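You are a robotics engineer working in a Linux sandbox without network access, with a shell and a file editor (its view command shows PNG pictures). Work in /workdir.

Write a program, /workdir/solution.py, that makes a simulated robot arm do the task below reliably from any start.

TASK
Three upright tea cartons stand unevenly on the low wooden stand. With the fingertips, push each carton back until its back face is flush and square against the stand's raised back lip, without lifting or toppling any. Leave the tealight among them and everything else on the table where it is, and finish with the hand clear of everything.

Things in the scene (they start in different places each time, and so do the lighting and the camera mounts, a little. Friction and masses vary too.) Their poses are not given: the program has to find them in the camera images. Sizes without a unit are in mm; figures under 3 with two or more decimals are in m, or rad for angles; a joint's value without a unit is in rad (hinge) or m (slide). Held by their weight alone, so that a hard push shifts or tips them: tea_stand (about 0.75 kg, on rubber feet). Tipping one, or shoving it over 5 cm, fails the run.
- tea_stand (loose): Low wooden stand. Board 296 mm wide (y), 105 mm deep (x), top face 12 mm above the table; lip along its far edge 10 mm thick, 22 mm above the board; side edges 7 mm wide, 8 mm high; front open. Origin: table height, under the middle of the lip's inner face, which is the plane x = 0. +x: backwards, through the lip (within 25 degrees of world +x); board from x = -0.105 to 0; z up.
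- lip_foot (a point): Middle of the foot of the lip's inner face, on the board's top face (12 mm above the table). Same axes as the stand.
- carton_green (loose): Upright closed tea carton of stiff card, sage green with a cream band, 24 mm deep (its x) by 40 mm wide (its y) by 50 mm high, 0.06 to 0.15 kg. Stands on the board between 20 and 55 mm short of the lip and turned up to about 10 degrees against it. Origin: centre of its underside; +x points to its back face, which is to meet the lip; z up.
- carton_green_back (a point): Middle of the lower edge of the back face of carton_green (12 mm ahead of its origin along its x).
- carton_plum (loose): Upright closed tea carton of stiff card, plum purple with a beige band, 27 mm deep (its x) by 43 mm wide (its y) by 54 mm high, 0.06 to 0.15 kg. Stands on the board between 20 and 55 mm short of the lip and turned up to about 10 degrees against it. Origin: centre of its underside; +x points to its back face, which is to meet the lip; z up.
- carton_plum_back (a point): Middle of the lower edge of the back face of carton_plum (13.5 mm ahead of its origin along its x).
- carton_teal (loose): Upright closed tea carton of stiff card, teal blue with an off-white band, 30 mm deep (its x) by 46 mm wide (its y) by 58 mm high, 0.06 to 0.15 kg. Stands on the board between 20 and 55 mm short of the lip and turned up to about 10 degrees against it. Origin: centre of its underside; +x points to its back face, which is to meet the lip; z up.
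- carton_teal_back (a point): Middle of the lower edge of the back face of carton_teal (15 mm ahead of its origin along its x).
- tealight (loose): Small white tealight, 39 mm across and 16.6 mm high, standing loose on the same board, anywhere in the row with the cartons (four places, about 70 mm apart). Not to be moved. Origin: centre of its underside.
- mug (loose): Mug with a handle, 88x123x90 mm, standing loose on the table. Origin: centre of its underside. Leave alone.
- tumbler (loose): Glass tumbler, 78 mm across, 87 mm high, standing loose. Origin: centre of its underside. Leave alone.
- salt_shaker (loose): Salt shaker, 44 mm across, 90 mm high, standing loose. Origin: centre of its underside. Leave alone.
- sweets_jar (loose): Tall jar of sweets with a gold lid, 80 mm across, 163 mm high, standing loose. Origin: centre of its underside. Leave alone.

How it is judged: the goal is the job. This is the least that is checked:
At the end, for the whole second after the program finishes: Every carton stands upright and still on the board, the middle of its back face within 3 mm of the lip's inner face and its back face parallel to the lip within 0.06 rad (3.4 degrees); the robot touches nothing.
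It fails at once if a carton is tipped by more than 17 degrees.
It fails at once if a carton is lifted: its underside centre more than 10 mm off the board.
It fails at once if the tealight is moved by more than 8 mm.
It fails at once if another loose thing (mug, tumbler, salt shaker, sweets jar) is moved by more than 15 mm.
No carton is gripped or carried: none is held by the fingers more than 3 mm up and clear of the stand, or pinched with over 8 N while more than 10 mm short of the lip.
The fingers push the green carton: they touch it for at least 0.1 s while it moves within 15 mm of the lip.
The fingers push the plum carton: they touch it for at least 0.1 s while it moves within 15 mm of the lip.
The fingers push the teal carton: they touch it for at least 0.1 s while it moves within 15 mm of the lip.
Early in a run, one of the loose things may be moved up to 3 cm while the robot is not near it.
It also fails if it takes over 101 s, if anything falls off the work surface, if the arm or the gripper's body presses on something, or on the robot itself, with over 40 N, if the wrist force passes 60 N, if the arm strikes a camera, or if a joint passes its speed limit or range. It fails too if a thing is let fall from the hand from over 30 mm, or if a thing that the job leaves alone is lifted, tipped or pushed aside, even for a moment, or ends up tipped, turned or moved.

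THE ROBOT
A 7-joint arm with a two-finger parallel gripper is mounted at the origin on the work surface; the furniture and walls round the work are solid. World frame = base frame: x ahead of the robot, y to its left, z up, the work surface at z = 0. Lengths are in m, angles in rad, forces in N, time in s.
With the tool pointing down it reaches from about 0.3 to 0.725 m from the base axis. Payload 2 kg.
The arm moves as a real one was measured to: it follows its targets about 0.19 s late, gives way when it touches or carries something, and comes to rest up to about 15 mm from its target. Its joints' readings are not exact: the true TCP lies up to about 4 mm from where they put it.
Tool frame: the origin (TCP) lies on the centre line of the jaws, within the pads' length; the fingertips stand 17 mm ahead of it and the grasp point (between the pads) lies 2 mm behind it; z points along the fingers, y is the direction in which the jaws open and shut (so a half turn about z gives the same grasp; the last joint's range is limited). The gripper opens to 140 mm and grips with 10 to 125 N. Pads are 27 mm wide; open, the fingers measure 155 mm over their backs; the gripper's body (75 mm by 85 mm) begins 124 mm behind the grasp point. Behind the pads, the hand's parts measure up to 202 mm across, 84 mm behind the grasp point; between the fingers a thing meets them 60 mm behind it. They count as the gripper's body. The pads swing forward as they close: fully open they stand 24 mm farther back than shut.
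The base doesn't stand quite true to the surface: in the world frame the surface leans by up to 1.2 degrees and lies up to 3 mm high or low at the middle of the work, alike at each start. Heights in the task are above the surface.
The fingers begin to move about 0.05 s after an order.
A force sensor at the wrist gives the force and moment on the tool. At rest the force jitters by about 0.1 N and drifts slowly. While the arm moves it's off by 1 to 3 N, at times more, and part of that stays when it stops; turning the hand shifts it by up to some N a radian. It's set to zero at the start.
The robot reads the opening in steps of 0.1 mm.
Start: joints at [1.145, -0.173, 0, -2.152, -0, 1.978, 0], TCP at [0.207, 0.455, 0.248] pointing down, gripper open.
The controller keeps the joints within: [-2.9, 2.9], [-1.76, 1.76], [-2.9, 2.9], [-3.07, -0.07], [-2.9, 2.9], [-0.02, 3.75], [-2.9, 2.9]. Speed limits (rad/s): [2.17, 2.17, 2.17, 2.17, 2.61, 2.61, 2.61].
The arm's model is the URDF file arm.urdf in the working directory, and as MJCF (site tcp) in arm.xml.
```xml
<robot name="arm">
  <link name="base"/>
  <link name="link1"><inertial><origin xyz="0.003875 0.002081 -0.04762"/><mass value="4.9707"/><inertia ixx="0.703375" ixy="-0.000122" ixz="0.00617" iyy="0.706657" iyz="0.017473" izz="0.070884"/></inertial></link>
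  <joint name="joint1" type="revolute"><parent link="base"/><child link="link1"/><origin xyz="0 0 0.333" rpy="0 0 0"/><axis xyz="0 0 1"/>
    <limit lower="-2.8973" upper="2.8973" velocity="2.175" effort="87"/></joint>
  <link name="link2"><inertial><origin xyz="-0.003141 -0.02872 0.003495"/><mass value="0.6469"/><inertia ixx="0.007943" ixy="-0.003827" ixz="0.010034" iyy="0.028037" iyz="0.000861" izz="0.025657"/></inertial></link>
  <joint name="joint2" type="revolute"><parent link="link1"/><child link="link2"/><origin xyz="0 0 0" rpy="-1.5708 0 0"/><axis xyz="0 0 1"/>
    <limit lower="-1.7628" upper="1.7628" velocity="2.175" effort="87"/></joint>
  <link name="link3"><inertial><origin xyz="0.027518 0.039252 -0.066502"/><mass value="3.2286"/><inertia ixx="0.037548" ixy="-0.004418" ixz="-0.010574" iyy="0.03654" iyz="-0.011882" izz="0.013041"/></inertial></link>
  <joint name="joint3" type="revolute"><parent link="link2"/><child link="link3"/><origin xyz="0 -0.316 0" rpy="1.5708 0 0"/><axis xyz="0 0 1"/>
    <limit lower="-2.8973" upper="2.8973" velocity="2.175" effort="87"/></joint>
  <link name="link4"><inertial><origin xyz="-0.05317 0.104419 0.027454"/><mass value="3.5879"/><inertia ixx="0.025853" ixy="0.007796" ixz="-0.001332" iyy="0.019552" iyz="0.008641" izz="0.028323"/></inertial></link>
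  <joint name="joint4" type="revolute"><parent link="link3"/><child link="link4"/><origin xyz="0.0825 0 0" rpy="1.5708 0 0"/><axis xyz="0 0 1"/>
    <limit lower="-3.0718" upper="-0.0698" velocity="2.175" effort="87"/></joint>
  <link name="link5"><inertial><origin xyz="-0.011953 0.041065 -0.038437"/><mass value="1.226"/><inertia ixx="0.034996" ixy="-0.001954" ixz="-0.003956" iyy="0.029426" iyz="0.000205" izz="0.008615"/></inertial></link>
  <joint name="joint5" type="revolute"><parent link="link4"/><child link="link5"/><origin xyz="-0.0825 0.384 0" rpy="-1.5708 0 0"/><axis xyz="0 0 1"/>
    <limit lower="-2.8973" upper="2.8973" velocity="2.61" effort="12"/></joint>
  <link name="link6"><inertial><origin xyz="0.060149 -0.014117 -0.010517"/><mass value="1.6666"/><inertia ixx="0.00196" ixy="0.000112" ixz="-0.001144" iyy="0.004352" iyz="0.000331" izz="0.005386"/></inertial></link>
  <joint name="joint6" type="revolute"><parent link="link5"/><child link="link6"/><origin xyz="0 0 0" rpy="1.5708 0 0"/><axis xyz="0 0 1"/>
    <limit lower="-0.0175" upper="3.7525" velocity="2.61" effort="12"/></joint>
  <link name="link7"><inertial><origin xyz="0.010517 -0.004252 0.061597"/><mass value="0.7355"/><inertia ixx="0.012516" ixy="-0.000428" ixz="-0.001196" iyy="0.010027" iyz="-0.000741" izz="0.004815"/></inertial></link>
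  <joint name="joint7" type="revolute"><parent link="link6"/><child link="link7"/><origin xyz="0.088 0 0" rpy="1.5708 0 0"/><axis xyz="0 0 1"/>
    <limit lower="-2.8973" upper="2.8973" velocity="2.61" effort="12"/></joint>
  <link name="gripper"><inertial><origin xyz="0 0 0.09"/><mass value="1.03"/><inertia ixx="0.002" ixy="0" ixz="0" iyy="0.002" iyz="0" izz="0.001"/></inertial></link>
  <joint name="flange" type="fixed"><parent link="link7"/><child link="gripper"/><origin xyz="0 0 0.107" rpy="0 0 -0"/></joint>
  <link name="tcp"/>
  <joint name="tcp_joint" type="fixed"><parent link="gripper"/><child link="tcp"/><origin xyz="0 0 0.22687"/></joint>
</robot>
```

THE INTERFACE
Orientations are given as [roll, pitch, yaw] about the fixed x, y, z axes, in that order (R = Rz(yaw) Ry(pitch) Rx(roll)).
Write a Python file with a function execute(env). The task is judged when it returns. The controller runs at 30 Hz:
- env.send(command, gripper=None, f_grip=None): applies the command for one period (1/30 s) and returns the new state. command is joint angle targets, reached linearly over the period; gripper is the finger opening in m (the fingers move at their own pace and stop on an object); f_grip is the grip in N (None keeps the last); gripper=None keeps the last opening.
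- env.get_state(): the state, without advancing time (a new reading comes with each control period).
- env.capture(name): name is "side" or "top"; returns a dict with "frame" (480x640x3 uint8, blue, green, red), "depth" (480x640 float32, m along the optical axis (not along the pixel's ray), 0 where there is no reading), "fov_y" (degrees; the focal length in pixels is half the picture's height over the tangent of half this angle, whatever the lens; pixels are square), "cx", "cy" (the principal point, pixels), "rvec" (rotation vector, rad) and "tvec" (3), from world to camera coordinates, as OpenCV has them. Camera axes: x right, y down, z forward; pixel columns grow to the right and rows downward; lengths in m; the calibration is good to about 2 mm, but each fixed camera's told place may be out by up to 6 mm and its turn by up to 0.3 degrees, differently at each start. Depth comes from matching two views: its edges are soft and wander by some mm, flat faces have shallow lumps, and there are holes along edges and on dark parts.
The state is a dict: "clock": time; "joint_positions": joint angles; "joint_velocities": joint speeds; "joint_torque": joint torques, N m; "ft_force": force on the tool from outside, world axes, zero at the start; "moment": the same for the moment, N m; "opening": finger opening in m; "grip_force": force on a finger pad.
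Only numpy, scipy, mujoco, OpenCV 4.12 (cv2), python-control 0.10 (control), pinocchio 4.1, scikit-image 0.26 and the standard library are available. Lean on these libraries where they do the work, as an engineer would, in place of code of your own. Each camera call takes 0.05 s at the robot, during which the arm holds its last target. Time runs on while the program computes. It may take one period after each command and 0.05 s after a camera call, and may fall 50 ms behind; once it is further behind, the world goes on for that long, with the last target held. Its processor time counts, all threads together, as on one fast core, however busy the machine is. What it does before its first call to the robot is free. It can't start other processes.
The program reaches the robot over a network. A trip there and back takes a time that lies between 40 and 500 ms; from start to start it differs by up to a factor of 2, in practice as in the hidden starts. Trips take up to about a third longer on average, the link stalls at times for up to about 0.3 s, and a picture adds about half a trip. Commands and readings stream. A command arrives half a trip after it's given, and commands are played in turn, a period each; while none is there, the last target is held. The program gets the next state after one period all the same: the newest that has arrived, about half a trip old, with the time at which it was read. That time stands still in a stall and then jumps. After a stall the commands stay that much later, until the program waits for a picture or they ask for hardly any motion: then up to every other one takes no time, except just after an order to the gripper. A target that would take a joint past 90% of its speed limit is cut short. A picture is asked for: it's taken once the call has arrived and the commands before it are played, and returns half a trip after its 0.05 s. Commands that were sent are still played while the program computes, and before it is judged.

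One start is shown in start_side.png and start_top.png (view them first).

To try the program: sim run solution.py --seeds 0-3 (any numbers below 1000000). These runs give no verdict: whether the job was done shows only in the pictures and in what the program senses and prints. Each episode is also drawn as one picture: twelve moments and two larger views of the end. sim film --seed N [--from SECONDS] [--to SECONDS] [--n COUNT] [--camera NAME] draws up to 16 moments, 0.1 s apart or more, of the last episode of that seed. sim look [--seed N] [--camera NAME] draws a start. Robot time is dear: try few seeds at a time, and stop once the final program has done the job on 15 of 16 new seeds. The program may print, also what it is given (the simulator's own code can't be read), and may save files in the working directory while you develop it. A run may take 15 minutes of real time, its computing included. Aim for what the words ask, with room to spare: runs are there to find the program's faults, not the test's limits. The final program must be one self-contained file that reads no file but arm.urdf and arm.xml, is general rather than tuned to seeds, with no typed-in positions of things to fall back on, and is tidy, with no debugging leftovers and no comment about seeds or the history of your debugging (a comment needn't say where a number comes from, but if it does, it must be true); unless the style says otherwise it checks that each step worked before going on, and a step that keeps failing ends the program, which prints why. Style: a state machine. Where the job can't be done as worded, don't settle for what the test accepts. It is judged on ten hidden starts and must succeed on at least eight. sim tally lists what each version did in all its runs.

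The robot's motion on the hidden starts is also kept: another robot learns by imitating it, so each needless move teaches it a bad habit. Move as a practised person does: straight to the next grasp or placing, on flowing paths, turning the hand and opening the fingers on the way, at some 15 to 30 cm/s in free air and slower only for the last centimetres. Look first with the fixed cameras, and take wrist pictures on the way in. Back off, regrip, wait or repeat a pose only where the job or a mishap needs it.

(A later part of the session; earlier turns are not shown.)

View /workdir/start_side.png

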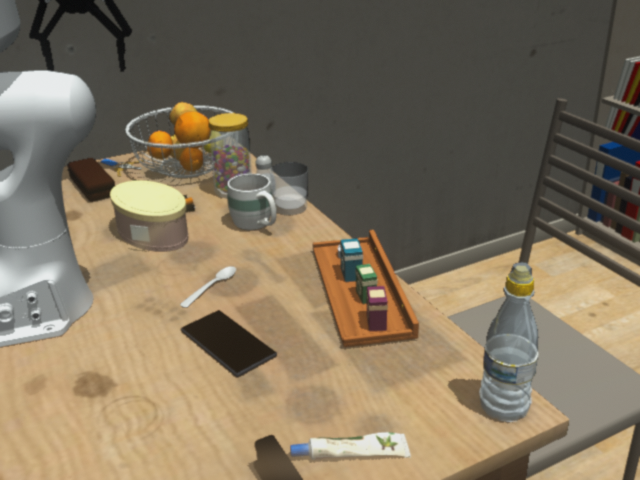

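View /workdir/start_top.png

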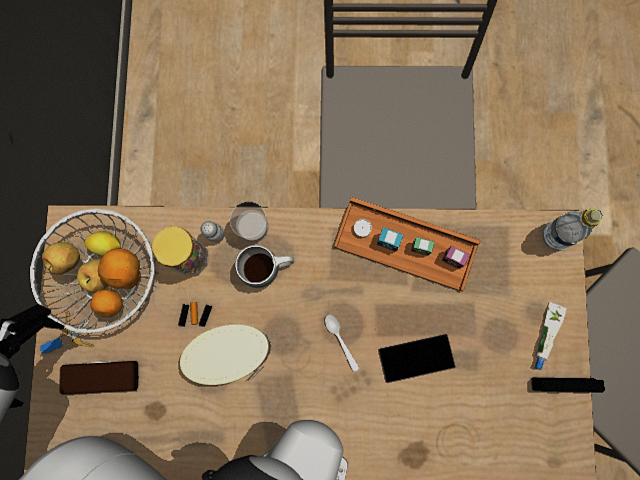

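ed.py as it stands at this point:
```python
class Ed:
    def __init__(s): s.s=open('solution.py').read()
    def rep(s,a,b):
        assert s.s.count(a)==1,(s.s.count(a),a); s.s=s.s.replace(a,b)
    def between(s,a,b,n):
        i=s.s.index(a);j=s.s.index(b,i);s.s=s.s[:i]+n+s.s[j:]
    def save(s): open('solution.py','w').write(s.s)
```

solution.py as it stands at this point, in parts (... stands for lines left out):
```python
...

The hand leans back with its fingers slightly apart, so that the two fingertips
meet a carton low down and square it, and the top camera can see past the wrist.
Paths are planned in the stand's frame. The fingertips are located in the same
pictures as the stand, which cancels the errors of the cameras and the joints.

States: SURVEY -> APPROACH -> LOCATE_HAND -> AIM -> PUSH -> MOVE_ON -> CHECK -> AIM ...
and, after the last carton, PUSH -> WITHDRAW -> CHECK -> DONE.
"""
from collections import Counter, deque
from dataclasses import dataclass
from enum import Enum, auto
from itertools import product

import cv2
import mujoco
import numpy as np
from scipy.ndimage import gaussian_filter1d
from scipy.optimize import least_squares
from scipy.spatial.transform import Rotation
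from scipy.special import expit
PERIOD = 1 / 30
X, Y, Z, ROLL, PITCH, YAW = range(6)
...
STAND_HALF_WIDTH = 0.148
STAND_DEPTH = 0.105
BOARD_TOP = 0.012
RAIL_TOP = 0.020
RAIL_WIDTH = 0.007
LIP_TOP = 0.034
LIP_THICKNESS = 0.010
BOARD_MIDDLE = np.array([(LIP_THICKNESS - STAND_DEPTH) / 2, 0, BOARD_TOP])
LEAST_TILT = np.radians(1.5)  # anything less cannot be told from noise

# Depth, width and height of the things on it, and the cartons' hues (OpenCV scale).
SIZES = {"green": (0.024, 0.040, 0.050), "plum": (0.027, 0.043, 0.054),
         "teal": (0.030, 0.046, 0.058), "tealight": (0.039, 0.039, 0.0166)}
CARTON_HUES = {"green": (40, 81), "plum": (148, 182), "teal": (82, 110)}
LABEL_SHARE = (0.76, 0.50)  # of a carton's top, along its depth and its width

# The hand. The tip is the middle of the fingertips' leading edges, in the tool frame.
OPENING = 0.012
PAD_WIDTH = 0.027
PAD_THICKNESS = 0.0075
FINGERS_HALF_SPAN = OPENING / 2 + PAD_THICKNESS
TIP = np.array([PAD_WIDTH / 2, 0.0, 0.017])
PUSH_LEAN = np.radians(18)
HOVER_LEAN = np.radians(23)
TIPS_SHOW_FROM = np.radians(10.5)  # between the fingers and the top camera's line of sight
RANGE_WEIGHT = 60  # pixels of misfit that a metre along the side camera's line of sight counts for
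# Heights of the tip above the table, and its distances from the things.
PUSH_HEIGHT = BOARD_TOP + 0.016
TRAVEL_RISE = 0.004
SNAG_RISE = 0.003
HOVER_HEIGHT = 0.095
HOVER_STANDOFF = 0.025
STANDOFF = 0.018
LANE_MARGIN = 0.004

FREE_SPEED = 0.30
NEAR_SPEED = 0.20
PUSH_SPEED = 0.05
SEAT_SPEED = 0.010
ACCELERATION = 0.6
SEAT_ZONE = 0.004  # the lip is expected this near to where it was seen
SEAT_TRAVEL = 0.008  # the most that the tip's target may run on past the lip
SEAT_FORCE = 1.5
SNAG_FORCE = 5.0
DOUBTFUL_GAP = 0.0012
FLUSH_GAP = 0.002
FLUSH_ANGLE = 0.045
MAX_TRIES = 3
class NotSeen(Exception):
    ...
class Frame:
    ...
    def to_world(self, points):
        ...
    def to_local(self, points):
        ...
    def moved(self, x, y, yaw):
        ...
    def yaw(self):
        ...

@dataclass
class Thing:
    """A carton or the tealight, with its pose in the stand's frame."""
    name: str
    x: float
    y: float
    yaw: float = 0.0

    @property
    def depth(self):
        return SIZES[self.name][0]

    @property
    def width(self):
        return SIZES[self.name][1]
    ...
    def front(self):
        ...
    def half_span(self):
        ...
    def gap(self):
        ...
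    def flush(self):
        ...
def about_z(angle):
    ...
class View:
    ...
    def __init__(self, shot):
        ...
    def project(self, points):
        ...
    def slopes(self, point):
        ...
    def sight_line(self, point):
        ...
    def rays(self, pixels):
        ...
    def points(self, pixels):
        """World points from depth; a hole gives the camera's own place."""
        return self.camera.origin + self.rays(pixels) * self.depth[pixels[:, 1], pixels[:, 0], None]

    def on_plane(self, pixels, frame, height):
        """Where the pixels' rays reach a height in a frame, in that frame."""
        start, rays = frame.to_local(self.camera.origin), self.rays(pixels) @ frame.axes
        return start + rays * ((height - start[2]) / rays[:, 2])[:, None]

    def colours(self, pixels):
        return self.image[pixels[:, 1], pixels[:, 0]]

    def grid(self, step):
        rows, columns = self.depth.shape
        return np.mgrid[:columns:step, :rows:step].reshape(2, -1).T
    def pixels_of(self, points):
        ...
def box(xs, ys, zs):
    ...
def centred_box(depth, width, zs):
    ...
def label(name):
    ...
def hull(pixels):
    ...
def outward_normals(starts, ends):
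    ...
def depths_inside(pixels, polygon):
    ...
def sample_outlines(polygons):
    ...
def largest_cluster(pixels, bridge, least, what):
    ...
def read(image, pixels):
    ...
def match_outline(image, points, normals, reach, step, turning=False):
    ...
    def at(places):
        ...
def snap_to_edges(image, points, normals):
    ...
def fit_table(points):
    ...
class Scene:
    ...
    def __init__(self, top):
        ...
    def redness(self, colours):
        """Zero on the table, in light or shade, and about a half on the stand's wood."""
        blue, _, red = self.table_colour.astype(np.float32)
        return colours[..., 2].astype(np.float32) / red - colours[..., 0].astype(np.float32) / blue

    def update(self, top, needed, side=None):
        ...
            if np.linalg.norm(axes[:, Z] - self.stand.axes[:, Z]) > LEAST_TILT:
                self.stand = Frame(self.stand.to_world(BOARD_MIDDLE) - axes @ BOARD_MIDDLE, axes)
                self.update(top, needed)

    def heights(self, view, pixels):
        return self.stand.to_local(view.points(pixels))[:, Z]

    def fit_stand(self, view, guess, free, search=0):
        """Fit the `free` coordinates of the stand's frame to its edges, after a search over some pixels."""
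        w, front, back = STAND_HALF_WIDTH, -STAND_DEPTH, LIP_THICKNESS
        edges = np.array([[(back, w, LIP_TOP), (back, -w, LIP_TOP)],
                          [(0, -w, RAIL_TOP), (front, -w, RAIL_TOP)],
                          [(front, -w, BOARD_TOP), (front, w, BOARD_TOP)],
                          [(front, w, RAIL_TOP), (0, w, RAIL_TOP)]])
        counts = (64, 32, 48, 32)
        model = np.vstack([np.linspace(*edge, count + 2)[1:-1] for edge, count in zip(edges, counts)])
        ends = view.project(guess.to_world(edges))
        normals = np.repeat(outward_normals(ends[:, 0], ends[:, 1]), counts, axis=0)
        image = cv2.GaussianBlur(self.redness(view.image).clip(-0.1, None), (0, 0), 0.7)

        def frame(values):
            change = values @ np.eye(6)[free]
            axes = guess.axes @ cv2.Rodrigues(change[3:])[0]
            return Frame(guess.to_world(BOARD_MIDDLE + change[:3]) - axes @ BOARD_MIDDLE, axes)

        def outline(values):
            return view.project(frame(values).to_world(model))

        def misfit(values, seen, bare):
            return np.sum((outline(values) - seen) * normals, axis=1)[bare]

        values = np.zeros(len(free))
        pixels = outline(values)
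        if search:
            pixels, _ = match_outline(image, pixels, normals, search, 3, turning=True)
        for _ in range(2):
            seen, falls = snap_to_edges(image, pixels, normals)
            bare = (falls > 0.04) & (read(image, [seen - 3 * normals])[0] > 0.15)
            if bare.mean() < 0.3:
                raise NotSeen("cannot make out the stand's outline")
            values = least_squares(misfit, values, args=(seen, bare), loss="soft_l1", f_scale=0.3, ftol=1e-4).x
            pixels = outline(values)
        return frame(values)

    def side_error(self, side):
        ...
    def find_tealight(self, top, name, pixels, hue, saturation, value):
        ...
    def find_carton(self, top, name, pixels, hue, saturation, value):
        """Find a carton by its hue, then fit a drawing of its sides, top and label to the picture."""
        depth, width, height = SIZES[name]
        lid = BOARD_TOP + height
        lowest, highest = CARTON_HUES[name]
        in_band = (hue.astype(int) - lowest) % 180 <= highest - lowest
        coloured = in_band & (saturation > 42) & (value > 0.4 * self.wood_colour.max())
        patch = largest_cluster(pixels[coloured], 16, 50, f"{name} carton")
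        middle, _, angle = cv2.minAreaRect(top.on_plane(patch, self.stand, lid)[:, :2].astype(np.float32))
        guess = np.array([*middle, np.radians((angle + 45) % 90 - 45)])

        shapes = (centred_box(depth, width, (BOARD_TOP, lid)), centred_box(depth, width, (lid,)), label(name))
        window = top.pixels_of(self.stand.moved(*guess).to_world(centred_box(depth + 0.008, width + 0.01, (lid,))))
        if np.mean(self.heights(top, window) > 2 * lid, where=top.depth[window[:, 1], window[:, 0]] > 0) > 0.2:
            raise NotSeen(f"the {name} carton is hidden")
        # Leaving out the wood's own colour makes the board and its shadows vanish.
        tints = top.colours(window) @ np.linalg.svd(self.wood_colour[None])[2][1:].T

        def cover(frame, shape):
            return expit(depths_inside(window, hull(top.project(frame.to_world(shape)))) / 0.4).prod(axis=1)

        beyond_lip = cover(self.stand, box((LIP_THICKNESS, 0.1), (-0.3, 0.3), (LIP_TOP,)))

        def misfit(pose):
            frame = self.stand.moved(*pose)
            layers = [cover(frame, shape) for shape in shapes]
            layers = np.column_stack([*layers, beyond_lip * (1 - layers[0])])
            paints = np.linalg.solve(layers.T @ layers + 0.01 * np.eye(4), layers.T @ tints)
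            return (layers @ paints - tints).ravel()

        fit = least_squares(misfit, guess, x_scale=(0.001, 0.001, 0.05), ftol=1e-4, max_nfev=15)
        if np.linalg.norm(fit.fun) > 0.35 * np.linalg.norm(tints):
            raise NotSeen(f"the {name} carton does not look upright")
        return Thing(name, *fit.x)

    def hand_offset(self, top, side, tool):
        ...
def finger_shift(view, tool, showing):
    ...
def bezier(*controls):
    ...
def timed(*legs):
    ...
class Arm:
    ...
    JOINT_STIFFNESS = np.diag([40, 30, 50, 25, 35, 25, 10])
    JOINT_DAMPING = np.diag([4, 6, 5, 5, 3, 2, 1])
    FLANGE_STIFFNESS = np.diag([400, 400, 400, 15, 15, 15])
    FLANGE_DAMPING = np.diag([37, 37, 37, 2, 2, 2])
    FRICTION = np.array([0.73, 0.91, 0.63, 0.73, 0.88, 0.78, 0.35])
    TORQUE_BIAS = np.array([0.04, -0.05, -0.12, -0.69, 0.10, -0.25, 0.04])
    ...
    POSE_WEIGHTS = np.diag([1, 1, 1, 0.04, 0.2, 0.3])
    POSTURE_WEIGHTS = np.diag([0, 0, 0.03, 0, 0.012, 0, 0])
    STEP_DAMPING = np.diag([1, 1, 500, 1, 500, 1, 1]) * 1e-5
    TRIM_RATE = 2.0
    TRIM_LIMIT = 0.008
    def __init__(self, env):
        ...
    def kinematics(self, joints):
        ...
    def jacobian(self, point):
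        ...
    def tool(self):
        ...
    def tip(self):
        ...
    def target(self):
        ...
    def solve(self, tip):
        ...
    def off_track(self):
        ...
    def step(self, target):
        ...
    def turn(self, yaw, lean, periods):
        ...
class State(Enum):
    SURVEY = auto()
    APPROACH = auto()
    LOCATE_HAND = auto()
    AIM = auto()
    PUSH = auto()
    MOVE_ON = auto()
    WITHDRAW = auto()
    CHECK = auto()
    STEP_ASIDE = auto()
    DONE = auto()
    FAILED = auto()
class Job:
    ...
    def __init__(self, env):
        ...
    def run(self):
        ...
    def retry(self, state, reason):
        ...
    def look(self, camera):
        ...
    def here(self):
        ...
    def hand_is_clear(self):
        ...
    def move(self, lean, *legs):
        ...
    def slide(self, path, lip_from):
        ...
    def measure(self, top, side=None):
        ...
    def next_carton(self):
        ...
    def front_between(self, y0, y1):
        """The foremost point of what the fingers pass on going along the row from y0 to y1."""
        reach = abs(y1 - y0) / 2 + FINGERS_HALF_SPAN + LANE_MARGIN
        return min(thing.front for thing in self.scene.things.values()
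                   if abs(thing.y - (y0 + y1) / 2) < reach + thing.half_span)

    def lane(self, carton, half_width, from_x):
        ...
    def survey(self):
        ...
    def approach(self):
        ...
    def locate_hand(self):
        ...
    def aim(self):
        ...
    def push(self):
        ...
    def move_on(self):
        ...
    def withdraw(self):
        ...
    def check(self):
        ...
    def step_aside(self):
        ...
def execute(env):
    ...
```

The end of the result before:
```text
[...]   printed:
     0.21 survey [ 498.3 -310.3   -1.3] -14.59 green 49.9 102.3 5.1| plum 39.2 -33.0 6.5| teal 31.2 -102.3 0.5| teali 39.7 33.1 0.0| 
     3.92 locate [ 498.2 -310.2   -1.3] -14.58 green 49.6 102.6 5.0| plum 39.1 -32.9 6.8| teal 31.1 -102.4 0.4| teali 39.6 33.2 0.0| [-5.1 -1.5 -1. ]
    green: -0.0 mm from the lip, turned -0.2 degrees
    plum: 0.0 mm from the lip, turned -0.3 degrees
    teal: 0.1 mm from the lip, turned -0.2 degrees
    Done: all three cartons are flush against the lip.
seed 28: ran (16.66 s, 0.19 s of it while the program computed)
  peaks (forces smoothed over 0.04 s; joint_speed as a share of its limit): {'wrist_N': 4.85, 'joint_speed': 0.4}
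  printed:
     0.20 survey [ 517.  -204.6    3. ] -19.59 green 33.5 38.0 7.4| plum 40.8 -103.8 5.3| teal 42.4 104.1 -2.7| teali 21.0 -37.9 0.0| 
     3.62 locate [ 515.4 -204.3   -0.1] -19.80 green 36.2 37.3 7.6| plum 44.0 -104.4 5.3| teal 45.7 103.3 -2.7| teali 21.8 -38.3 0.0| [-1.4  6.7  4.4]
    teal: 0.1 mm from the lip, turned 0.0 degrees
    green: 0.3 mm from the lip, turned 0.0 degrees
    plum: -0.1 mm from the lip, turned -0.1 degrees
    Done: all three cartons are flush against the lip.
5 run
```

```bash
cd /workdir; python - <<'E'
from ed import Ed
e=Ed()
e.rep("    yaw: float = 0.0\n","    yaw: float = 0.0\n    leeway: float = 0.0  # how far it may have been moved while out of sight\n")
e.rep("LANE_MARGIN = 0.004\n","LANE_MARGIN = 0.004\nUNSEEN_LEEWAY = 0.03\n")
e.rep("                    raise\n","                    raise\n                self.things[name].leeway = 0.0 if self.peeps_out(top, self.things[name]) else UNSEEN_LEEWAY\n")
e.rep("    def fit_stand(",'''    def peeps_out(self, top, thing):
        """Whether part of a thing, rather than bare board, still shows past the arm at its known place."""
        middle = centred_box(0.85 * thing.depth, thing.width / 2, (BOARD_TOP + SIZES[thing.name][Z],))
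        pixels = top.pixels_of(self.stand.moved(thing.x, thing.y, thing.yaw).to_world(middle))
        pixels = pixels[self.heights(top, pixels) < ARM_ABOVE]
        return len(pixels) >= 8 and np.mean(self.redness(top.colours(pixels)) > 0.15) < 0.3

    def fit_stand(''')
e.rep("> 2 * lid, where=top.depth[window[:, 1], window[:, 0]] > 0) > 0.2","> ARM_ABOVE, where=top.depths(window) > 0) > 0.2")
e.rep("self.depth[pixels[:, 1], pixels[:, 0], None]","self.depths(pixels)[:, None]")
e.rep("    def colours(self","    def depths(self, pixels):\n        return self.depth[pixels[:, 1], pixels[:, 0]]\n\n    def colours(self")
e.rep("\n# The hand. The tip","ARM_ABOVE = 0.13  # over the stand, anything higher than this is the arm\n\n# The hand. The tip")
e.rep("min(thing.front for","min(thing.front - thing.leeway for")
e.rep("WITHDRAW -> CHECK -> DONE.\n","WITHDRAW -> CHECK -> DONE. A carton that is not flush is\npushed again; STEP_ASIDE clears the view; the same mishap three times leads to FAILED.\n")
e.rep("and about a half on the stand's wood","and about 0.4 on the stand's lit wood")
e.save()
E
cat > inj.py <<'E'

_survey,_slide=Job.survey,Job.slide
def survey(self):
    r=_survey(self);t=self.scene.things[self.current];t.x+=.022;t.y-=.02;self.n=0;return r
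def slide(self,path,lip_from):
    self.n+=1
    return _slide(self,path[path[:,0]<lip_from-.002] if self.n in(1,4) else path,lip_from)
Job.survey,Job.slide=survey,slide
E
cat solution.py inj.py tail.py > dev.py; sim run dev.py --seeds 14 | cut -c1-170; rm -f data/run_*; sed -n '/^class Scene/,$p' solution.py; awk 'length>120' solution.py; python -m pyflakes solution.py
```

```text
seed 14: ran (25.62 s, 0.55 s of it while the program computed)
  peaks (forces smoothed over 0.04 s; joint_speed as a share of its limit): {'wrist_N': 4.22, 'joint_speed': 0.41}
  printed:
     0.24 survey [ 514.9 -263.2    1.3] -6.66 green 33.0 -33.2 2.5| plum 42.4 -103.9 -7.8| teal 8.4 85.2 0.3| teali 30.1 36.1 0.0| 
     4.04 locate [ 514.8 -263.     1.3] -6.60 green 32.9 -33.3 2.4| plum 42.4 -104.0 -7.8| teal 29.9 105.0 -0.1| teali 30.1 36.1 0.0| [-3.3  5.9  2.8]
    Trying again: the hand is not lined up with the teal carton.
    teal: 5.7 mm from the lip, turned -0.1 degrees
    Trying again: the teal carton is not flush.
     8.38 check  [ 514.7 -263.2    1.3] -6.72 green 32.8 -33.1 2.7| plum 42.4 -104.0 -7.8| teal 5.7 105.0 -0.1| teali 30.9 35.9 0.0| 
    green: 0.0 mm from the lip, turned 0.1 degrees
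    12.38 check  [ 514.8 -263.1    1.3] -6.65 green 0.0 -36.3 0.1| plum 41.9 -104.2 -9.5| teal 5.7 104.9 -0.2| teali 30.6 35.9 0.0| 
    plum: -0.1 mm from the lip, turned 0.3 degrees
    17.35 check  [ 514.9 -263.     1.3] -6.57 green -0.1 -36.5 0.1| plum -0.1 -105.9 0.3| teal 5.7 104.8 -0.2| teali 28.4 34.8 0.0| 
    teal: 5.7 mm from the lip, turned -0.1 degrees
    Trying again: the teal carton is not flush.
    19.73 check  [ 515.  -263.1    1.3] -6.64 green 0.2 -36.4 0.1| plum -0.1 -105.8 0.4| teal 5.7 104.9 -0.1| teali 29.8 36.1 0.0| 
    21.19 locate [ 514.9 -262.8    1.3] -6.54 green 0.2 -36.6 0.0| plum -0.1 -106.0 0.3| teal 5.4 104.7 -0.2| teali 29.8 36.1 0.0| [-2.5  5.9  2.5]
    teal: -0.1 mm from the lip, turned -0.2 degrees
    24.20 check  [ 514.8 -262.9    1.3] -6.49 green 0.1 -36.5 -0.1| plum -0.0 -106.0 0.3| teal -0.1 104.4 -0.2| teali 29.2 36.1 0.0| 
    Done: all three cartons are flush against the lip.
    data/run_323204.pkl
seed 14 drawn, picture: /workdir/pics/film_45_14.png
1 run
class Scene:
    """The stand and the things on it, as the top camera places them."""

    def __init__(self, top):
        pixels = top.grid(2)
        points = top.points(pixels)
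        low = abs(points[:, 2]) < 0.05
        pixels, points = pixels[low], points[low]
        colours = top.colours(pixels).astype(float)
        heights = fit_table(points).to_local(points)[:, 2]
        self.table_colour = np.median(colours[abs(heights) < 0.004], axis=0)

        brightness = colours[:, 2] / self.table_colour[2]
        wooden = (self.redness(colours) > 0.06 + 0.14 * brightness) & (heights > 0.003)
        board = 2 * largest_cluster(pixels[wooden] // 2, 7, 400, "stand")
        self.wood_colour = np.median(top.colours(board), axis=0)
        around = np.linalg.norm(points - top.points(board).mean(axis=0), axis=1) < 0.3
        self.table = fit_table(points[around & ~wooden])

        footprint = top.on_plane(board, self.table, BOARD_TOP)[:, :2].astype(np.float32)
        middle, _, angle = cv2.minAreaRect(footprint)
        yaw = np.radians((angle + 45) % 90 - 45)
        self.stand = self.table.moved(*middle, yaw).moved(-BOARD_MIDDLE[0], 0, 0)
        self.things = {}
        self.update(top, needed=SIZES)

    def redness(self, colours):
        """Zero on the table, in light or shade, and about 0.4 on the stand's lit wood."""
        blue, _, red = self.table_colour.astype(np.float32)
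        return colours[..., 2].astype(np.float32) / red - colours[..., 0].astype(np.float32) / blue

    def update(self, top, needed, side=None):
        """Measure everything afresh. A hidden thing keeps its pose unless it is needed.

        A side picture adds the stand's tilt: it rocks if a foot is over the table's edge.
        """
        self.stand = self.fit_stand(top, self.stand, [X, Y, YAW], search=18)
        space = box((-STAND_DEPTH - 0.02, LIP_THICKNESS), (-STAND_HALF_WIDTH, STAND_HALF_WIDTH), (0, 0.075))
        pixels = top.pixels_of(self.stand.to_world(space))
        hsv = cv2.cvtColor(top.colours(pixels)[None], cv2.COLOR_BGR2HSV)[0].T
        for name in SIZES:
            find = self.find_carton if name in CARTON_HUES else self.find_tealight
            try:
                self.things[name] = find(top, name, pixels, *hsv)
            except NotSeen:
                if name in needed:
                    raise
                self.things[name].leeway = 0.0 if self.peeps_out(top, self.things[name]) else UNSEEN_LEEWAY
        if side:
            guess = Frame(self.stand.origin + self.side_error(side), self.stand.axes)
            axes = self.fit_stand(side, guess, [X, Z, ROLL, PITCH]).axes
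            if np.linalg.norm(axes[:, Z] - self.stand.axes[:, Z]) > LEAST_TILT:
                self.stand = Frame(self.stand.to_world(BOARD_MIDDLE) - axes @ BOARD_MIDDLE, axes)
                self.update(top, needed)

    def heights(self, view, pixels):
        return self.stand.to_local(view.points(pixels))[:, Z]

    def peeps_out(self, top, thing):
        """Whether part of a thing, rather than bare board, still shows past the arm at its known place."""
        middle = centred_box(0.85 * thing.depth, thing.width / 2, (BOARD_TOP + SIZES[thing.name][Z],))
        pixels = top.pixels_of(self.stand.moved(thing.x, thing.y, thing.yaw).to_world(middle))
        pixels = pixels[self.heights(top, pixels) < ARM_ABOVE]
        return len(pixels) >= 8 and np.mean(self.redness(top.colours(pixels)) > 0.15) < 0.3

    def fit_stand(self, view, guess, free, search=0):
        """Fit the `free` coordinates of the stand's frame to its edges, after a search over some pixels."""
        w, front, back = STAND_HALF_WIDTH, -STAND_DEPTH, LIP_THICKNESS
        edges = np.array([[(back, w, LIP_TOP), (back, -w, LIP_TOP)],
                          [(0, -w, RAIL_TOP), (front, -w, RAIL_TOP)],
                          [(front, -w, BOARD_TOP), (front, w, BOARD_TOP)],
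                          [(front, w, RAIL_TOP), (0, w, RAIL_TOP)]])
        counts = (64, 32, 48, 32)
        model = np.vstack([np.linspace(*edge, count + 2)[1:-1] for edge, count in zip(edges, counts)])
        ends = view.project(guess.to_world(edges))
        normals = np.repeat(outward_normals(ends[:, 0], ends[:, 1]), counts, axis=0)
        image = cv2.GaussianBlur(self.redness(view.image).clip(-0.1, None), (0, 0), 0.7)

        def frame(values):
            change = values @ np.eye(6)[free]
            axes = guess.axes @ cv2.Rodrigues(change[3:])[0]
            return Frame(guess.to_world(BOARD_MIDDLE + change[:3]) - axes @ BOARD_MIDDLE, axes)

        def outline(values):
            return view.project(frame(values).to_world(model))

        def misfit(values, seen, bare):
            return np.sum((outline(values) - seen) * normals, axis=1)[bare]

        values = np.zeros(len(free))
        pixels = outline(values)
        if search:
            pixels, _ = match_outline(image, pixels, normals, search, 3, turning=True)
        for _ in range(2):
            seen, falls = snap_to_edges(image, pixels, normals)
            bare = (falls > 0.04) & (read(image, [seen - 3 * normals])[0] > 0.15)
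            if bare.mean() < 0.3:
                raise NotSeen("cannot make out the stand's outline")
            values = least_squares(misfit, values, args=(seen, bare), loss="soft_l1", f_scale=0.3, ftol=1e-4).x
            pixels = outline(values)
        return frame(values)

    def side_error(self, side):
        """How far the side camera's world is shifted across its view, going by the cartons' pale labels."""
        cartons = [self.things[name] for name in CARTON_HUES]
        labels = [hull(side.project(self.stand.moved(carton.x, carton.y, carton.yaw).to_world(label(carton.name))))
                  for carton in cartons]
        points, normals = sample_outlines(labels)
        image = cv2.GaussianBlur(side.image[..., 1] / np.float32(255), (0, 0), 0.6)
        seen, falls = match_outline(image, points, normals, 12, 1)
        if np.mean(falls > 0.03) < 0.55:
            raise NotSeen("cannot make out the cartons from the side")
        return np.linalg.pinv(side.slopes(self.stand.origin)) @ np.mean(seen - points, axis=0)

    def find_tealight(self, top, name, pixels, hue, saturation, value):
        diameter, _, height = SIZES[name]
        level = abs(self.heights(top, pixels) - BOARD_TOP - height) < 0.015
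        disc = largest_cluster(pixels[level & (saturation < 70) & (value > 70)], 2, 100, name)
        rim = top.on_plane(disc, self.stand, BOARD_TOP + height)[:, :2].astype(np.float32)
        middle, radius = cv2.minEnclosingCircle(rim)
        if abs(radius - diameter / 2) > 0.005:
            raise NotSeen("cannot make out the tealight")
        return Thing(name, *middle)

    def find_carton(self, top, name, pixels, hue, saturation, value):
        """Find a carton by its hue, then fit a drawing of its sides, top and label to the picture."""
        depth, width, height = SIZES[name]
        lid = BOARD_TOP + height
        lowest, highest = CARTON_HUES[name]
        in_band = (hue.astype(int) - lowest) % 180 <= highest - lowest
        coloured = in_band & (saturation > 42) & (value > 0.4 * self.wood_colour.max())
        patch = largest_cluster(pixels[coloured], 16, 50, f"{name} carton")
        middle, _, angle = cv2.minAreaRect(top.on_plane(patch, self.stand, lid)[:, :2].astype(np.float32))
        guess = np.array([*middle, np.radians((angle + 45) % 90 - 45)])

        shapes = (centred_box(depth, width, (BOARD_TOP, lid)), centred_box(depth, width, (lid,)), label(name))
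        window = top.pixels_of(self.stand.moved(*guess).to_world(centred_box(depth + 0.008, width + 0.01, (lid,))))
        if np.mean(self.heights(top, window) > ARM_ABOVE, where=top.depths(window) > 0) > 0.2:
            raise NotSeen(f"the {name} carton is hidden")
        # Leaving out the wood's own colour makes the board and its shadows vanish.
        tints = top.colours(window) @ np.linalg.svd(self.wood_colour[None])[2][1:].T

        def cover(frame, shape):
            return expit(depths_inside(window, hull(top.project(frame.to_world(shape)))) / 0.4).prod(axis=1)

        beyond_lip = cover(self.stand, box((LIP_THICKNESS, 0.1), (-0.3, 0.3), (LIP_TOP,)))

        def misfit(pose):
            frame = self.stand.moved(*pose)
            layers = [cover(frame, shape) for shape in shapes]
            layers = np.column_stack([*layers, beyond_lip * (1 - layers[0])])
            paints = np.linalg.solve(layers.T @ layers + 0.01 * np.eye(4), layers.T @ tints)
            return (layers @ paints - tints).ravel()

        fit = least_squares(misfit, guess, x_scale=(0.001, 0.001, 0.05), ftol=1e-4, max_nfev=15)
        if np.linalg.norm(fit.fun) > 0.35 * np.linalg.norm(tints):
            raise NotSeen(f"the {name} carton does not look upright")
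        return Thing(name, *fit.x)

    def hand_offset(self, top, side, tool):
        """From where the joints put the fingertips to where they are seen, in the top camera's world."""
        side_shift = side.slopes(self.stand.origin) @ self.side_error(side)
        beneath = self.table.moved(*self.table.to_local(self.stand.origin)[:2], self.stand.yaw)
        table = beneath.to_world(box(np.linspace(-0.25, -0.12, 12), np.linspace(-0.2, 0.2, 30), (0,)))
        pixels = np.rint(side.project(table) + side_shift).astype(int).clip(0, np.flip(side.depth.shape) - 1)
        tip = tool.to_world(TIP)
        range_gap = np.median((side.points(pixels) - table) @ side.sight_line(tip))

        # Along its line of sight the side camera cannot place the fingers: unless the top
        # camera sees them, the truth is taken to lie midway between the two calibrations.
        rows = np.vstack([side.slopes(tip), RANGE_WEIGHT * side.sight_line(tip)])
        shifts = np.r_[finger_shift(side, tool, (0, 0, 1)) - side_shift, -RANGE_WEIGHT * range_gap / 2]
        offset = from_side = np.linalg.solve(rows, shifts)
        if -top.sight_line(tip) @ tool.axes[:, 0] > np.sin(TIPS_SHOW_FROM):
            shifts = np.r_[shifts, finger_shift(top, tool, (1, 0, 0))]
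            offset = np.linalg.lstsq(np.vstack([rows, top.slopes(tip)]), shifts, rcond=None)[0]
        if np.linalg.norm(offset - from_side) > 0.013 or np.linalg.norm(offset) > 0.02:
            raise NotSeen("the cameras disagree about the fingertips")
        return offset


def finger_shift(view, tool, showing):
    """How many pixels from their expected place the black fingertips appear.

    `showing` is the tool direction in which they stick out from the rest of the hand in this view.
    """
    pads = [hull(view.project(tool.to_world(box((-TIP[0], TIP[0]), (side * OPENING / 2, side * FINGERS_HALF_SPAN),
                                                (TIP[2] - 0.06, TIP[2]))))) for side in (-1, 1)]
    points, normals = sample_outlines(pads)
    bare = np.all([depths_inside(points, pad).min(axis=1) < 0.01 for pad in pads], axis=0)
    shank = TIP - [0, 0, 0.04]
    cut, ahead = view.project(tool.to_world([shank, shank + 0.01 * np.array(showing)]))
    bare &= (points - cut) @ (ahead - cut) > 0
    grey = cv2.GaussianBlur(cv2.cvtColor(view.image, cv2.COLOR_BGR2GRAY) / np.float32(255), (0, 0), 0.6)
    # The logarithm singles out black from merely dark; the plain picture then places the edges.
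    seen, falls = match_outline(-np.log(grey + np.float32(0.05)), points[bare], normals[bare], 10, 1)
    if np.mean(falls > 0.15) < 0.6:
        raise NotSeen("cannot make out the fingertips")
    seen, _ = match_outline(-grey, seen, normals[bare], 0.5, 0.5)
    return np.mean(seen - points[bare], axis=0)


# -------------------------------------------------------------------- motion

def bezier(*controls):
    """Points along a Bezier curve."""
    share = np.linspace(0, 1, 60)[:, None, None]
    points = np.array(controls, float)[None]
    while points.shape[1] > 1:
        points = (1 - share) * points[:, :-1] + share * points[:, 1:]
    return points[:, 0]


def timed(*legs):
    """One point a period along legs of (points, top speed), flowing from rest to rest."""
    points = np.vstack([leg for leg, _ in legs])
    limits = np.concatenate([np.full(len(leg), speed) for leg, speed in legs])
    limits[[0, -1]] = 0
    lengths = np.linalg.norm(np.diff(points, axis=0), axis=1)
    headings = np.diff(points, axis=0) / (lengths[:, None] + 1e-12)
    bends = np.linalg.norm(np.cross(headings[:-1], headings[1:]), axis=1) / (lengths[1:] + 1e-12)
    limits[1:-1] = np.minimum(limits[1:-1], np.sqrt(ACCELERATION / (bends + 1e-9)))
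    gained = 2 * ACCELERATION * np.r_[0, np.cumsum(lengths)]
    speeding_up = np.minimum.accumulate(limits ** 2 - gained) + gained
    slowing_down = np.minimum.accumulate((limits ** 2 + gained)[::-1])[::-1] - gained
    speeds = np.sqrt(np.minimum(speeding_up, slowing_down).clip(1e-12))
    times = np.r_[0, np.cumsum(2 * lengths / (speeds[:-1] + speeds[1:]))]
    ticks = np.arange(-3 * PERIOD, times[-1] + 4 * PERIOD, PERIOD)
    samples = np.column_stack([np.interp(ticks, times, column) for column in points.T])
    return gaussian_filter1d(samples, 1.5, axis=0, mode="nearest")


class Arm:
    """Steers the tip along world paths, making up for the soft servo's lag and friction."""

    # The servo, as fitted to logged motion: springs and dampers in the joints and at the flange.
    JOINT_STIFFNESS = np.diag([40, 30, 50, 25, 35, 25, 10])
    JOINT_DAMPING = np.diag([4, 6, 5, 5, 3, 2, 1])
    FLANGE_STIFFNESS = np.diag([400, 400, 400, 15, 15, 15])
    FLANGE_DAMPING = np.diag([37, 37, 37, 2, 2, 2])
    FRICTION = np.array([0.73, 0.91, 0.63, 0.73, 0.88, 0.78, 0.35])
    TORQUE_BIAS = np.array([0.04, -0.05, -0.12, -0.69, 0.10, -0.25, 0.04])

    # The wrist is nearly straight when the hand leans, so roll gives way to keep joints 3 and 5 calm.
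    POSE_WEIGHTS = np.diag([1, 1, 1, 0.04, 0.2, 0.3])
    POSTURE_WEIGHTS = np.diag([0, 0, 0.03, 0, 0.012, 0, 0])
    STEP_DAMPING = np.diag([1, 1, 500, 1, 500, 1, 1]) * 1e-5
    TRIM_RATE = 2.0
    TRIM_LIMIT = 0.008

    def __init__(self, env):
        self.env = env
        self.model = mujoco.MjModel.from_xml_path("arm.xml")
        self.data = mujoco.MjData(self.model)
        self.hand = self.model.body("gripper").id
        self.state = env.get_state()
        self.joints = np.array(self.state["joint_positions"])
        self.speeds = np.zeros(7)
        self.friction = np.zeros(7)
        self.trim = np.zeros(3)
        self.offset = np.zeros(3)
        self.yaw, self.full_lean = self.tool.yaw, np.arcsin(self.tool.axes[2, 0])
        self.turning = deque()
        self.track = deque([self.tip] * 2, maxlen=21)

    def kinematics(self, joints):
        self.data.qpos[:] = joints
        mujoco.mj_fwdPosition(self.model, self.data)
        site = self.data.site("tcp")
        return Frame(site.xpos.copy(), site.xmat.reshape(3, 3).copy())

    def jacobian(self, point):
        jacobian = np.zeros((6, 7))
        mujoco.mj_jac(self.model, self.data, jacobian[:3], jacobian[3:], point, self.hand)
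        return jacobian

    @property
    def tool(self):
        return self.kinematics(self.state["joint_positions"])

    @property
    def tip(self):
        return self.tool.to_world(TIP) + self.offset

    @property
    def target(self):
        return self.track[-1] + self.offset

    def solve(self, tip):
        """Joints for a tip position. Near the base the hand leans less, as the elbow cannot fold further."""
        lean = self.full_lean * expit((np.hypot(tip[0], tip[1]) - 0.40) / 0.028)
        axes = Rotation.from_euler("xyz", [np.pi, -lean, self.yaw]).as_matrix()
        weights = self.POSE_WEIGHTS @ np.kron(np.eye(2), about_z(-self.yaw))
        joints = self.joints
        for _ in range(3):
            tool = self.kinematics(joints)
            reached = tool.to_world(TIP)
            error = np.r_[tip - reached, Rotation.from_matrix(axes @ tool.axes.T).as_rotvec()]
            rows = np.vstack([weights @ self.jacobian(reached), self.POSTURE_WEIGHTS])
            wanted = np.r_[weights @ error, -self.POSTURE_WEIGHTS @ joints]
            joints = joints + np.linalg.solve(rows.T @ rows + self.STEP_DAMPING, rows.T @ wanted)
        return joints

    def off_track(self):
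        """From the tip to the nearest point of its recent path: an error free of the link's delay."""
        path = np.array(self.track) + self.offset - self.tip
        steps = np.diff(path, axis=0)
        shares = -np.sum(path[:-1] * steps, axis=1) / (np.sum(steps ** 2, axis=1) + 1e-12)
        return min(path[:-1] + shares.clip(0, 1)[:, None] * steps, key=np.linalg.norm)

    def step(self, target):
        """Send the tip to a world point, for one period."""
        self.trim = np.clip(self.trim + self.TRIM_RATE * PERIOD * self.off_track(), -self.TRIM_LIMIT, self.TRIM_LIMIT)
        self.track.append(target - self.offset)
        if self.turning:
            self.yaw, self.full_lean = self.turning.popleft()
        joints = self.solve(self.track[-1])
        speeds = (joints - self.joints) / PERIOD
        inertia = np.zeros(7)
        mujoco.mj_mulM(self.model, self.data, inertia, (speeds - self.speeds) / PERIOD)
        self.joints, self.speeds = joints, speeds
        self.friction += 0.5 * (self.TORQUE_BIAS + 0.9 * self.FRICTION * np.tanh(speeds / 0.01) - self.friction)

        flange = self.jacobian(self.data.xpos[self.hand])
        stiffness = self.JOINT_STIFFNESS + flange.T @ self.FLANGE_STIFFNESS @ flange
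        damping = self.JOINT_DAMPING + flange.T @ self.FLANGE_DAMPING @ flange
        lead = np.linalg.solve(stiffness, self.friction + damping @ speeds + inertia)
        at_tip = self.jacobian(self.track[-1])[:3]
        give = np.linalg.solve(stiffness, at_tip.T)
        trim = give @ np.linalg.solve(at_tip @ give, self.trim)
        self.state = self.env.send(joints + lead + trim, gripper=OPENING, f_grip=10)

    def turn(self, yaw, lean, periods):
        """Have the hand turn and lean smoothly during the coming steps."""
        start, share = np.array([self.yaw, self.full_lean]), np.linspace(0, 1, periods)[:, None]
        self.turning = deque(start + ([yaw, lean] - start) * share ** 2 * (3 - 2 * share))


# ------------------------------------------------------------- state machine

class State(Enum):
    SURVEY = auto()
    APPROACH = auto()
    LOCATE_HAND = auto()
    AIM = auto()
    PUSH = auto()
    MOVE_ON = auto()
    WITHDRAW = auto()
    CHECK = auto()
    STEP_ASIDE = auto()
    DONE = auto()
    FAILED = auto()


class Job:
    """Each state is the method of its name, and returns the next state."""

    def __init__(self, env):
        self.env = env
        self.arm = Arm(env)
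        self.scene = None
        self.current = None  # the carton to push next
        self.pushed = None   # the carton whose push is still to be checked
        self.untouched = set(CARTON_HUES)
        self.push_height = PUSH_HEIGHT
        self.failures = Counter()

    def run(self):
        state = State.SURVEY
        while state not in (State.DONE, State.FAILED):
            try:
                state = getattr(self, state.name.lower())()
            except NotSeen as problem:
                state = self.retry(State.STEP_ASIDE if self.scene else state, str(problem))
        if state is State.DONE:
            print("Done: all three cartons are flush against the lip.")
        elif self.scene and not self.hand_is_clear():
            self.withdraw()

    def retry(self, state, reason):
        self.failures[reason] += 1
        if self.failures[reason] >= MAX_TRIES:
            print(f"Giving up after {MAX_TRIES} tries: {reason}.")
            return State.FAILED
        print(f"Trying again: {reason}.")
        return state

    def look(self, camera):
        view = View(self.env.capture(camera))
        self.arm.state = self.env.get_state()
        return view

    def here(self):
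        return self.scene.stand.to_local(self.arm.target)

    def hand_is_clear(self):
        return self.here()[2] > HOVER_HEIGHT - 0.01

    def move(self, lean, *legs):
        path = self.scene.stand.to_world(timed(*legs))
        self.arm.turn(self.scene.stand.yaw, lean, len(path))
        for target in path:
            self.arm.step(target)

    def slide(self, path, lip_from):
        """Follow a path until the lip is felt, at an x beyond `lip_from`. True if a snag ended it instead."""
        stand, at_rest = self.scene.stand, np.array(self.arm.state["ft_force"])
        forces, sliding = [], 0.0
        for target in stand.to_world(path):
            self.arm.step(target)
            forces.append((at_rest - self.arm.state["ft_force"]) @ stand.axes)
            force = np.mean(forces[-3:], axis=0)
            if stand.to_local(self.arm.tip)[X] < lip_from:
                sliding = np.median(forces[-15:], axis=0)[X]
            elif force[X] - sliding > SEAT_FORCE:
                break
            if np.linalg.norm(force) > SNAG_FORCE:
                return True
        return False

    def measure(self, top, side=None):
        """Update the scene. With no carton left to push, all three must be in sight."""
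        self.scene.update(top, (self.current, self.pushed) if self.current else CARTON_HUES, side)

    def next_carton(self):
        """The nearest carton that is still to be pushed, if any."""
        things, y = self.scene.things, self.here()[1]
        waiting = [name for name in CARTON_HUES
                   if name != self.pushed and (name in self.untouched or not things[name].flush)]
        return min(waiting, key=lambda name: abs(things[name].y - y), default=None)

    def front_between(self, y0, y1):
        """The foremost point of what the fingers pass on going along the row from y0 to y1."""
        reach = abs(y1 - y0) / 2 + FINGERS_HALF_SPAN + LANE_MARGIN
        return min(thing.front - thing.leeway for thing in self.scene.things.values()
                   if abs(thing.y - (y0 + y1) / 2) < reach + thing.half_span)

    def lane(self, carton, half_width, from_x):
        """The carton's y, shifted if need be for a width to clear its neighbours and the stand's sides."""
        left = STAND_HALF_WIDTH - RAIL_WIDTH
        right = -left
        for other in self.scene.things.values():
            if other is not carton and other.x > from_x:
                if other.y > carton.y:
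                    left = min(left, other.y - other.half_span)
                else:
                    right = max(right, other.y + other.half_span)
        room = min(half_width + LANE_MARGIN, (left - right) / 2)
        return np.clip(carton.y, right + room, left - room)

    def survey(self):
        self.scene = Scene(self.look("top"))
        self.current = self.next_carton()
        return State.APPROACH

    def approach(self):
        """Sweep over the table, stopping above the cartons' height in case one has been moved."""
        carton, start = self.scene.things[self.current], self.here()
        hover = np.array([carton.front - HOVER_STANDOFF, carton.y, HOVER_HEIGHT])
        above = np.r_[hover[:2], start[2]]
        self.move(HOVER_LEAN, (bezier(start, (start + 2 * above) / 3, above, hover), FREE_SPEED))
        return State.LOCATE_HAND

    def locate_hand(self):
        top, side = self.look("top"), self.look("side")
        self.measure(top, side)
        self.arm.offset = self.scene.hand_offset(top, side, self.arm.tool)
        return State.AIM if self.current else State.CHECK

    def aim(self):
        """Push only from right in front of the carton."""
        carton, (x, y, _) = self.scene.things[self.current], self.here()
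        if abs(y - carton.y) < 0.02 and x < self.front_between(y, carton.y) - 0.012:
            return State.PUSH
        return self.retry(State.MOVE_ON, f"the hand is not lined up with the {carton.name} carton")

    def push(self):
        """Slide the carton back, slowly at the end, until the lip is felt."""
        stand, carton, start = self.scene.stand, self.scene.things[self.current], self.here()
        meet = np.array([carton.front - 0.004, self.lane(carton, FINGERS_HALF_SPAN, -np.inf), self.push_height])
        landing = np.r_[(2 * start[0] + meet[0]) / 3, meet[1:]]
        sidestep = self.lane(carton, carton.width / 2, carton.front) - carton.y
        seat = np.array([max(-carton.depth - SEAT_ZONE, carton.front), meet[1] + sidestep, self.push_height])
        end = np.r_[SEAT_TRAVEL - carton.depth, seat[1:]]
        path = timed((bezier(start, landing, landing, meet), NEAR_SPEED),
                     (bezier(meet, seat), PUSH_SPEED), (bezier(seat, end), SEAT_SPEED))
        self.arm.turn(stand.yaw, PUSH_LEAN, np.sum(path[:, 0] <= meet[0]))
        snagged = self.slide(path, lip_from=seat[X])

        self.untouched.discard(carton.name)
        self.pushed = carton.name
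        self.current = self.next_carton()
        x, y, _ = stand.to_local(self.arm.tip)
        self.scene.things[carton.name] = Thing(carton.name, x + carton.depth / 2, y)
        following = State.MOVE_ON if self.current else State.WITHDRAW
        if snagged:
            self.push_height += SNAG_RISE
            return self.retry(following, "the fingers snagged short of the lip")
        return following

    def move_on(self):
        """Draw back and swing along the row to the front of the next carton."""
        carton, start = self.scene.things[self.current], self.here()
        out = min(start[0], self.front_between(start[1], carton.y) - STANDOFF)
        corner = np.array([out, start[1], max(start[2], self.push_height + TRAVEL_RISE)])
        end = np.array([out, carton.y, corner[2]])
        turned = corner + [0, np.clip(carton.y - start[1], -0.035, 0.035), 0]
        self.move(PUSH_LEAN, (bezier(start, corner, corner, turned), NEAR_SPEED), (bezier(turned, end), NEAR_SPEED))
        return State.CHECK if self.pushed else State.AIM

    def withdraw(self):
        start = self.here()
        self.move(HOVER_LEAN, (bezier(start, start - [0.05, 0, 0], [start[0] - 0.06, start[1], HOVER_HEIGHT]), FREE_SPEED))
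        return State.CHECK

    def check(self):
        """See how the last push ended, and where the next carton stands now."""
        top = self.look("top")
        self.measure(top)
        if any(abs(self.scene.things[name].gap) > DOUBTFUL_GAP for name in CARTON_HUES.keys() - self.untouched):
            self.measure(top, self.look("side"))  # the stand may have rocked instead
        pushed, self.pushed = self.scene.things.get(self.pushed), None
        if self.current:
            following = State.AIM
        else:
            self.current = self.next_carton()
            following = State.APPROACH if self.current else State.DONE
        if pushed:
            print(f"{pushed.name}: {1000 * pushed.gap:.1f} mm from the lip, turned {np.degrees(pushed.yaw):.1f} degrees")
            if not pushed.flush:
                return self.retry(following, f"the {pushed.name} carton is not flush")
        return following

    def step_aside(self):
        """Rise and move along the row, to uncover what the hand may be hiding."""
        start = self.here()
        above = np.r_[start[:2], HOVER_HEIGHT]
        aside = above - [0, np.copysign(0.13, start[1]), 0]
        if not self.hand_is_clear():
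            self.move(HOVER_LEAN, (bezier(start, above), NEAR_SPEED))
        self.move(HOVER_LEAN, (bezier(self.here(), aside), NEAR_SPEED))
        return State.LOCATE_HAND


def execute(env):
    Job(env).run()
        self.move(HOVER_LEAN, (bezier(start, start - [0.05, 0, 0], [start[0] - 0.06, start[1], HOVER_HEIGHT]), FREE_SPEED))
            print(f"{pushed.name}: {1000 * pushed.gap:.1f} mm from the lip, turned {np.degrees(pushed.yaw):.1f} degrees")
```

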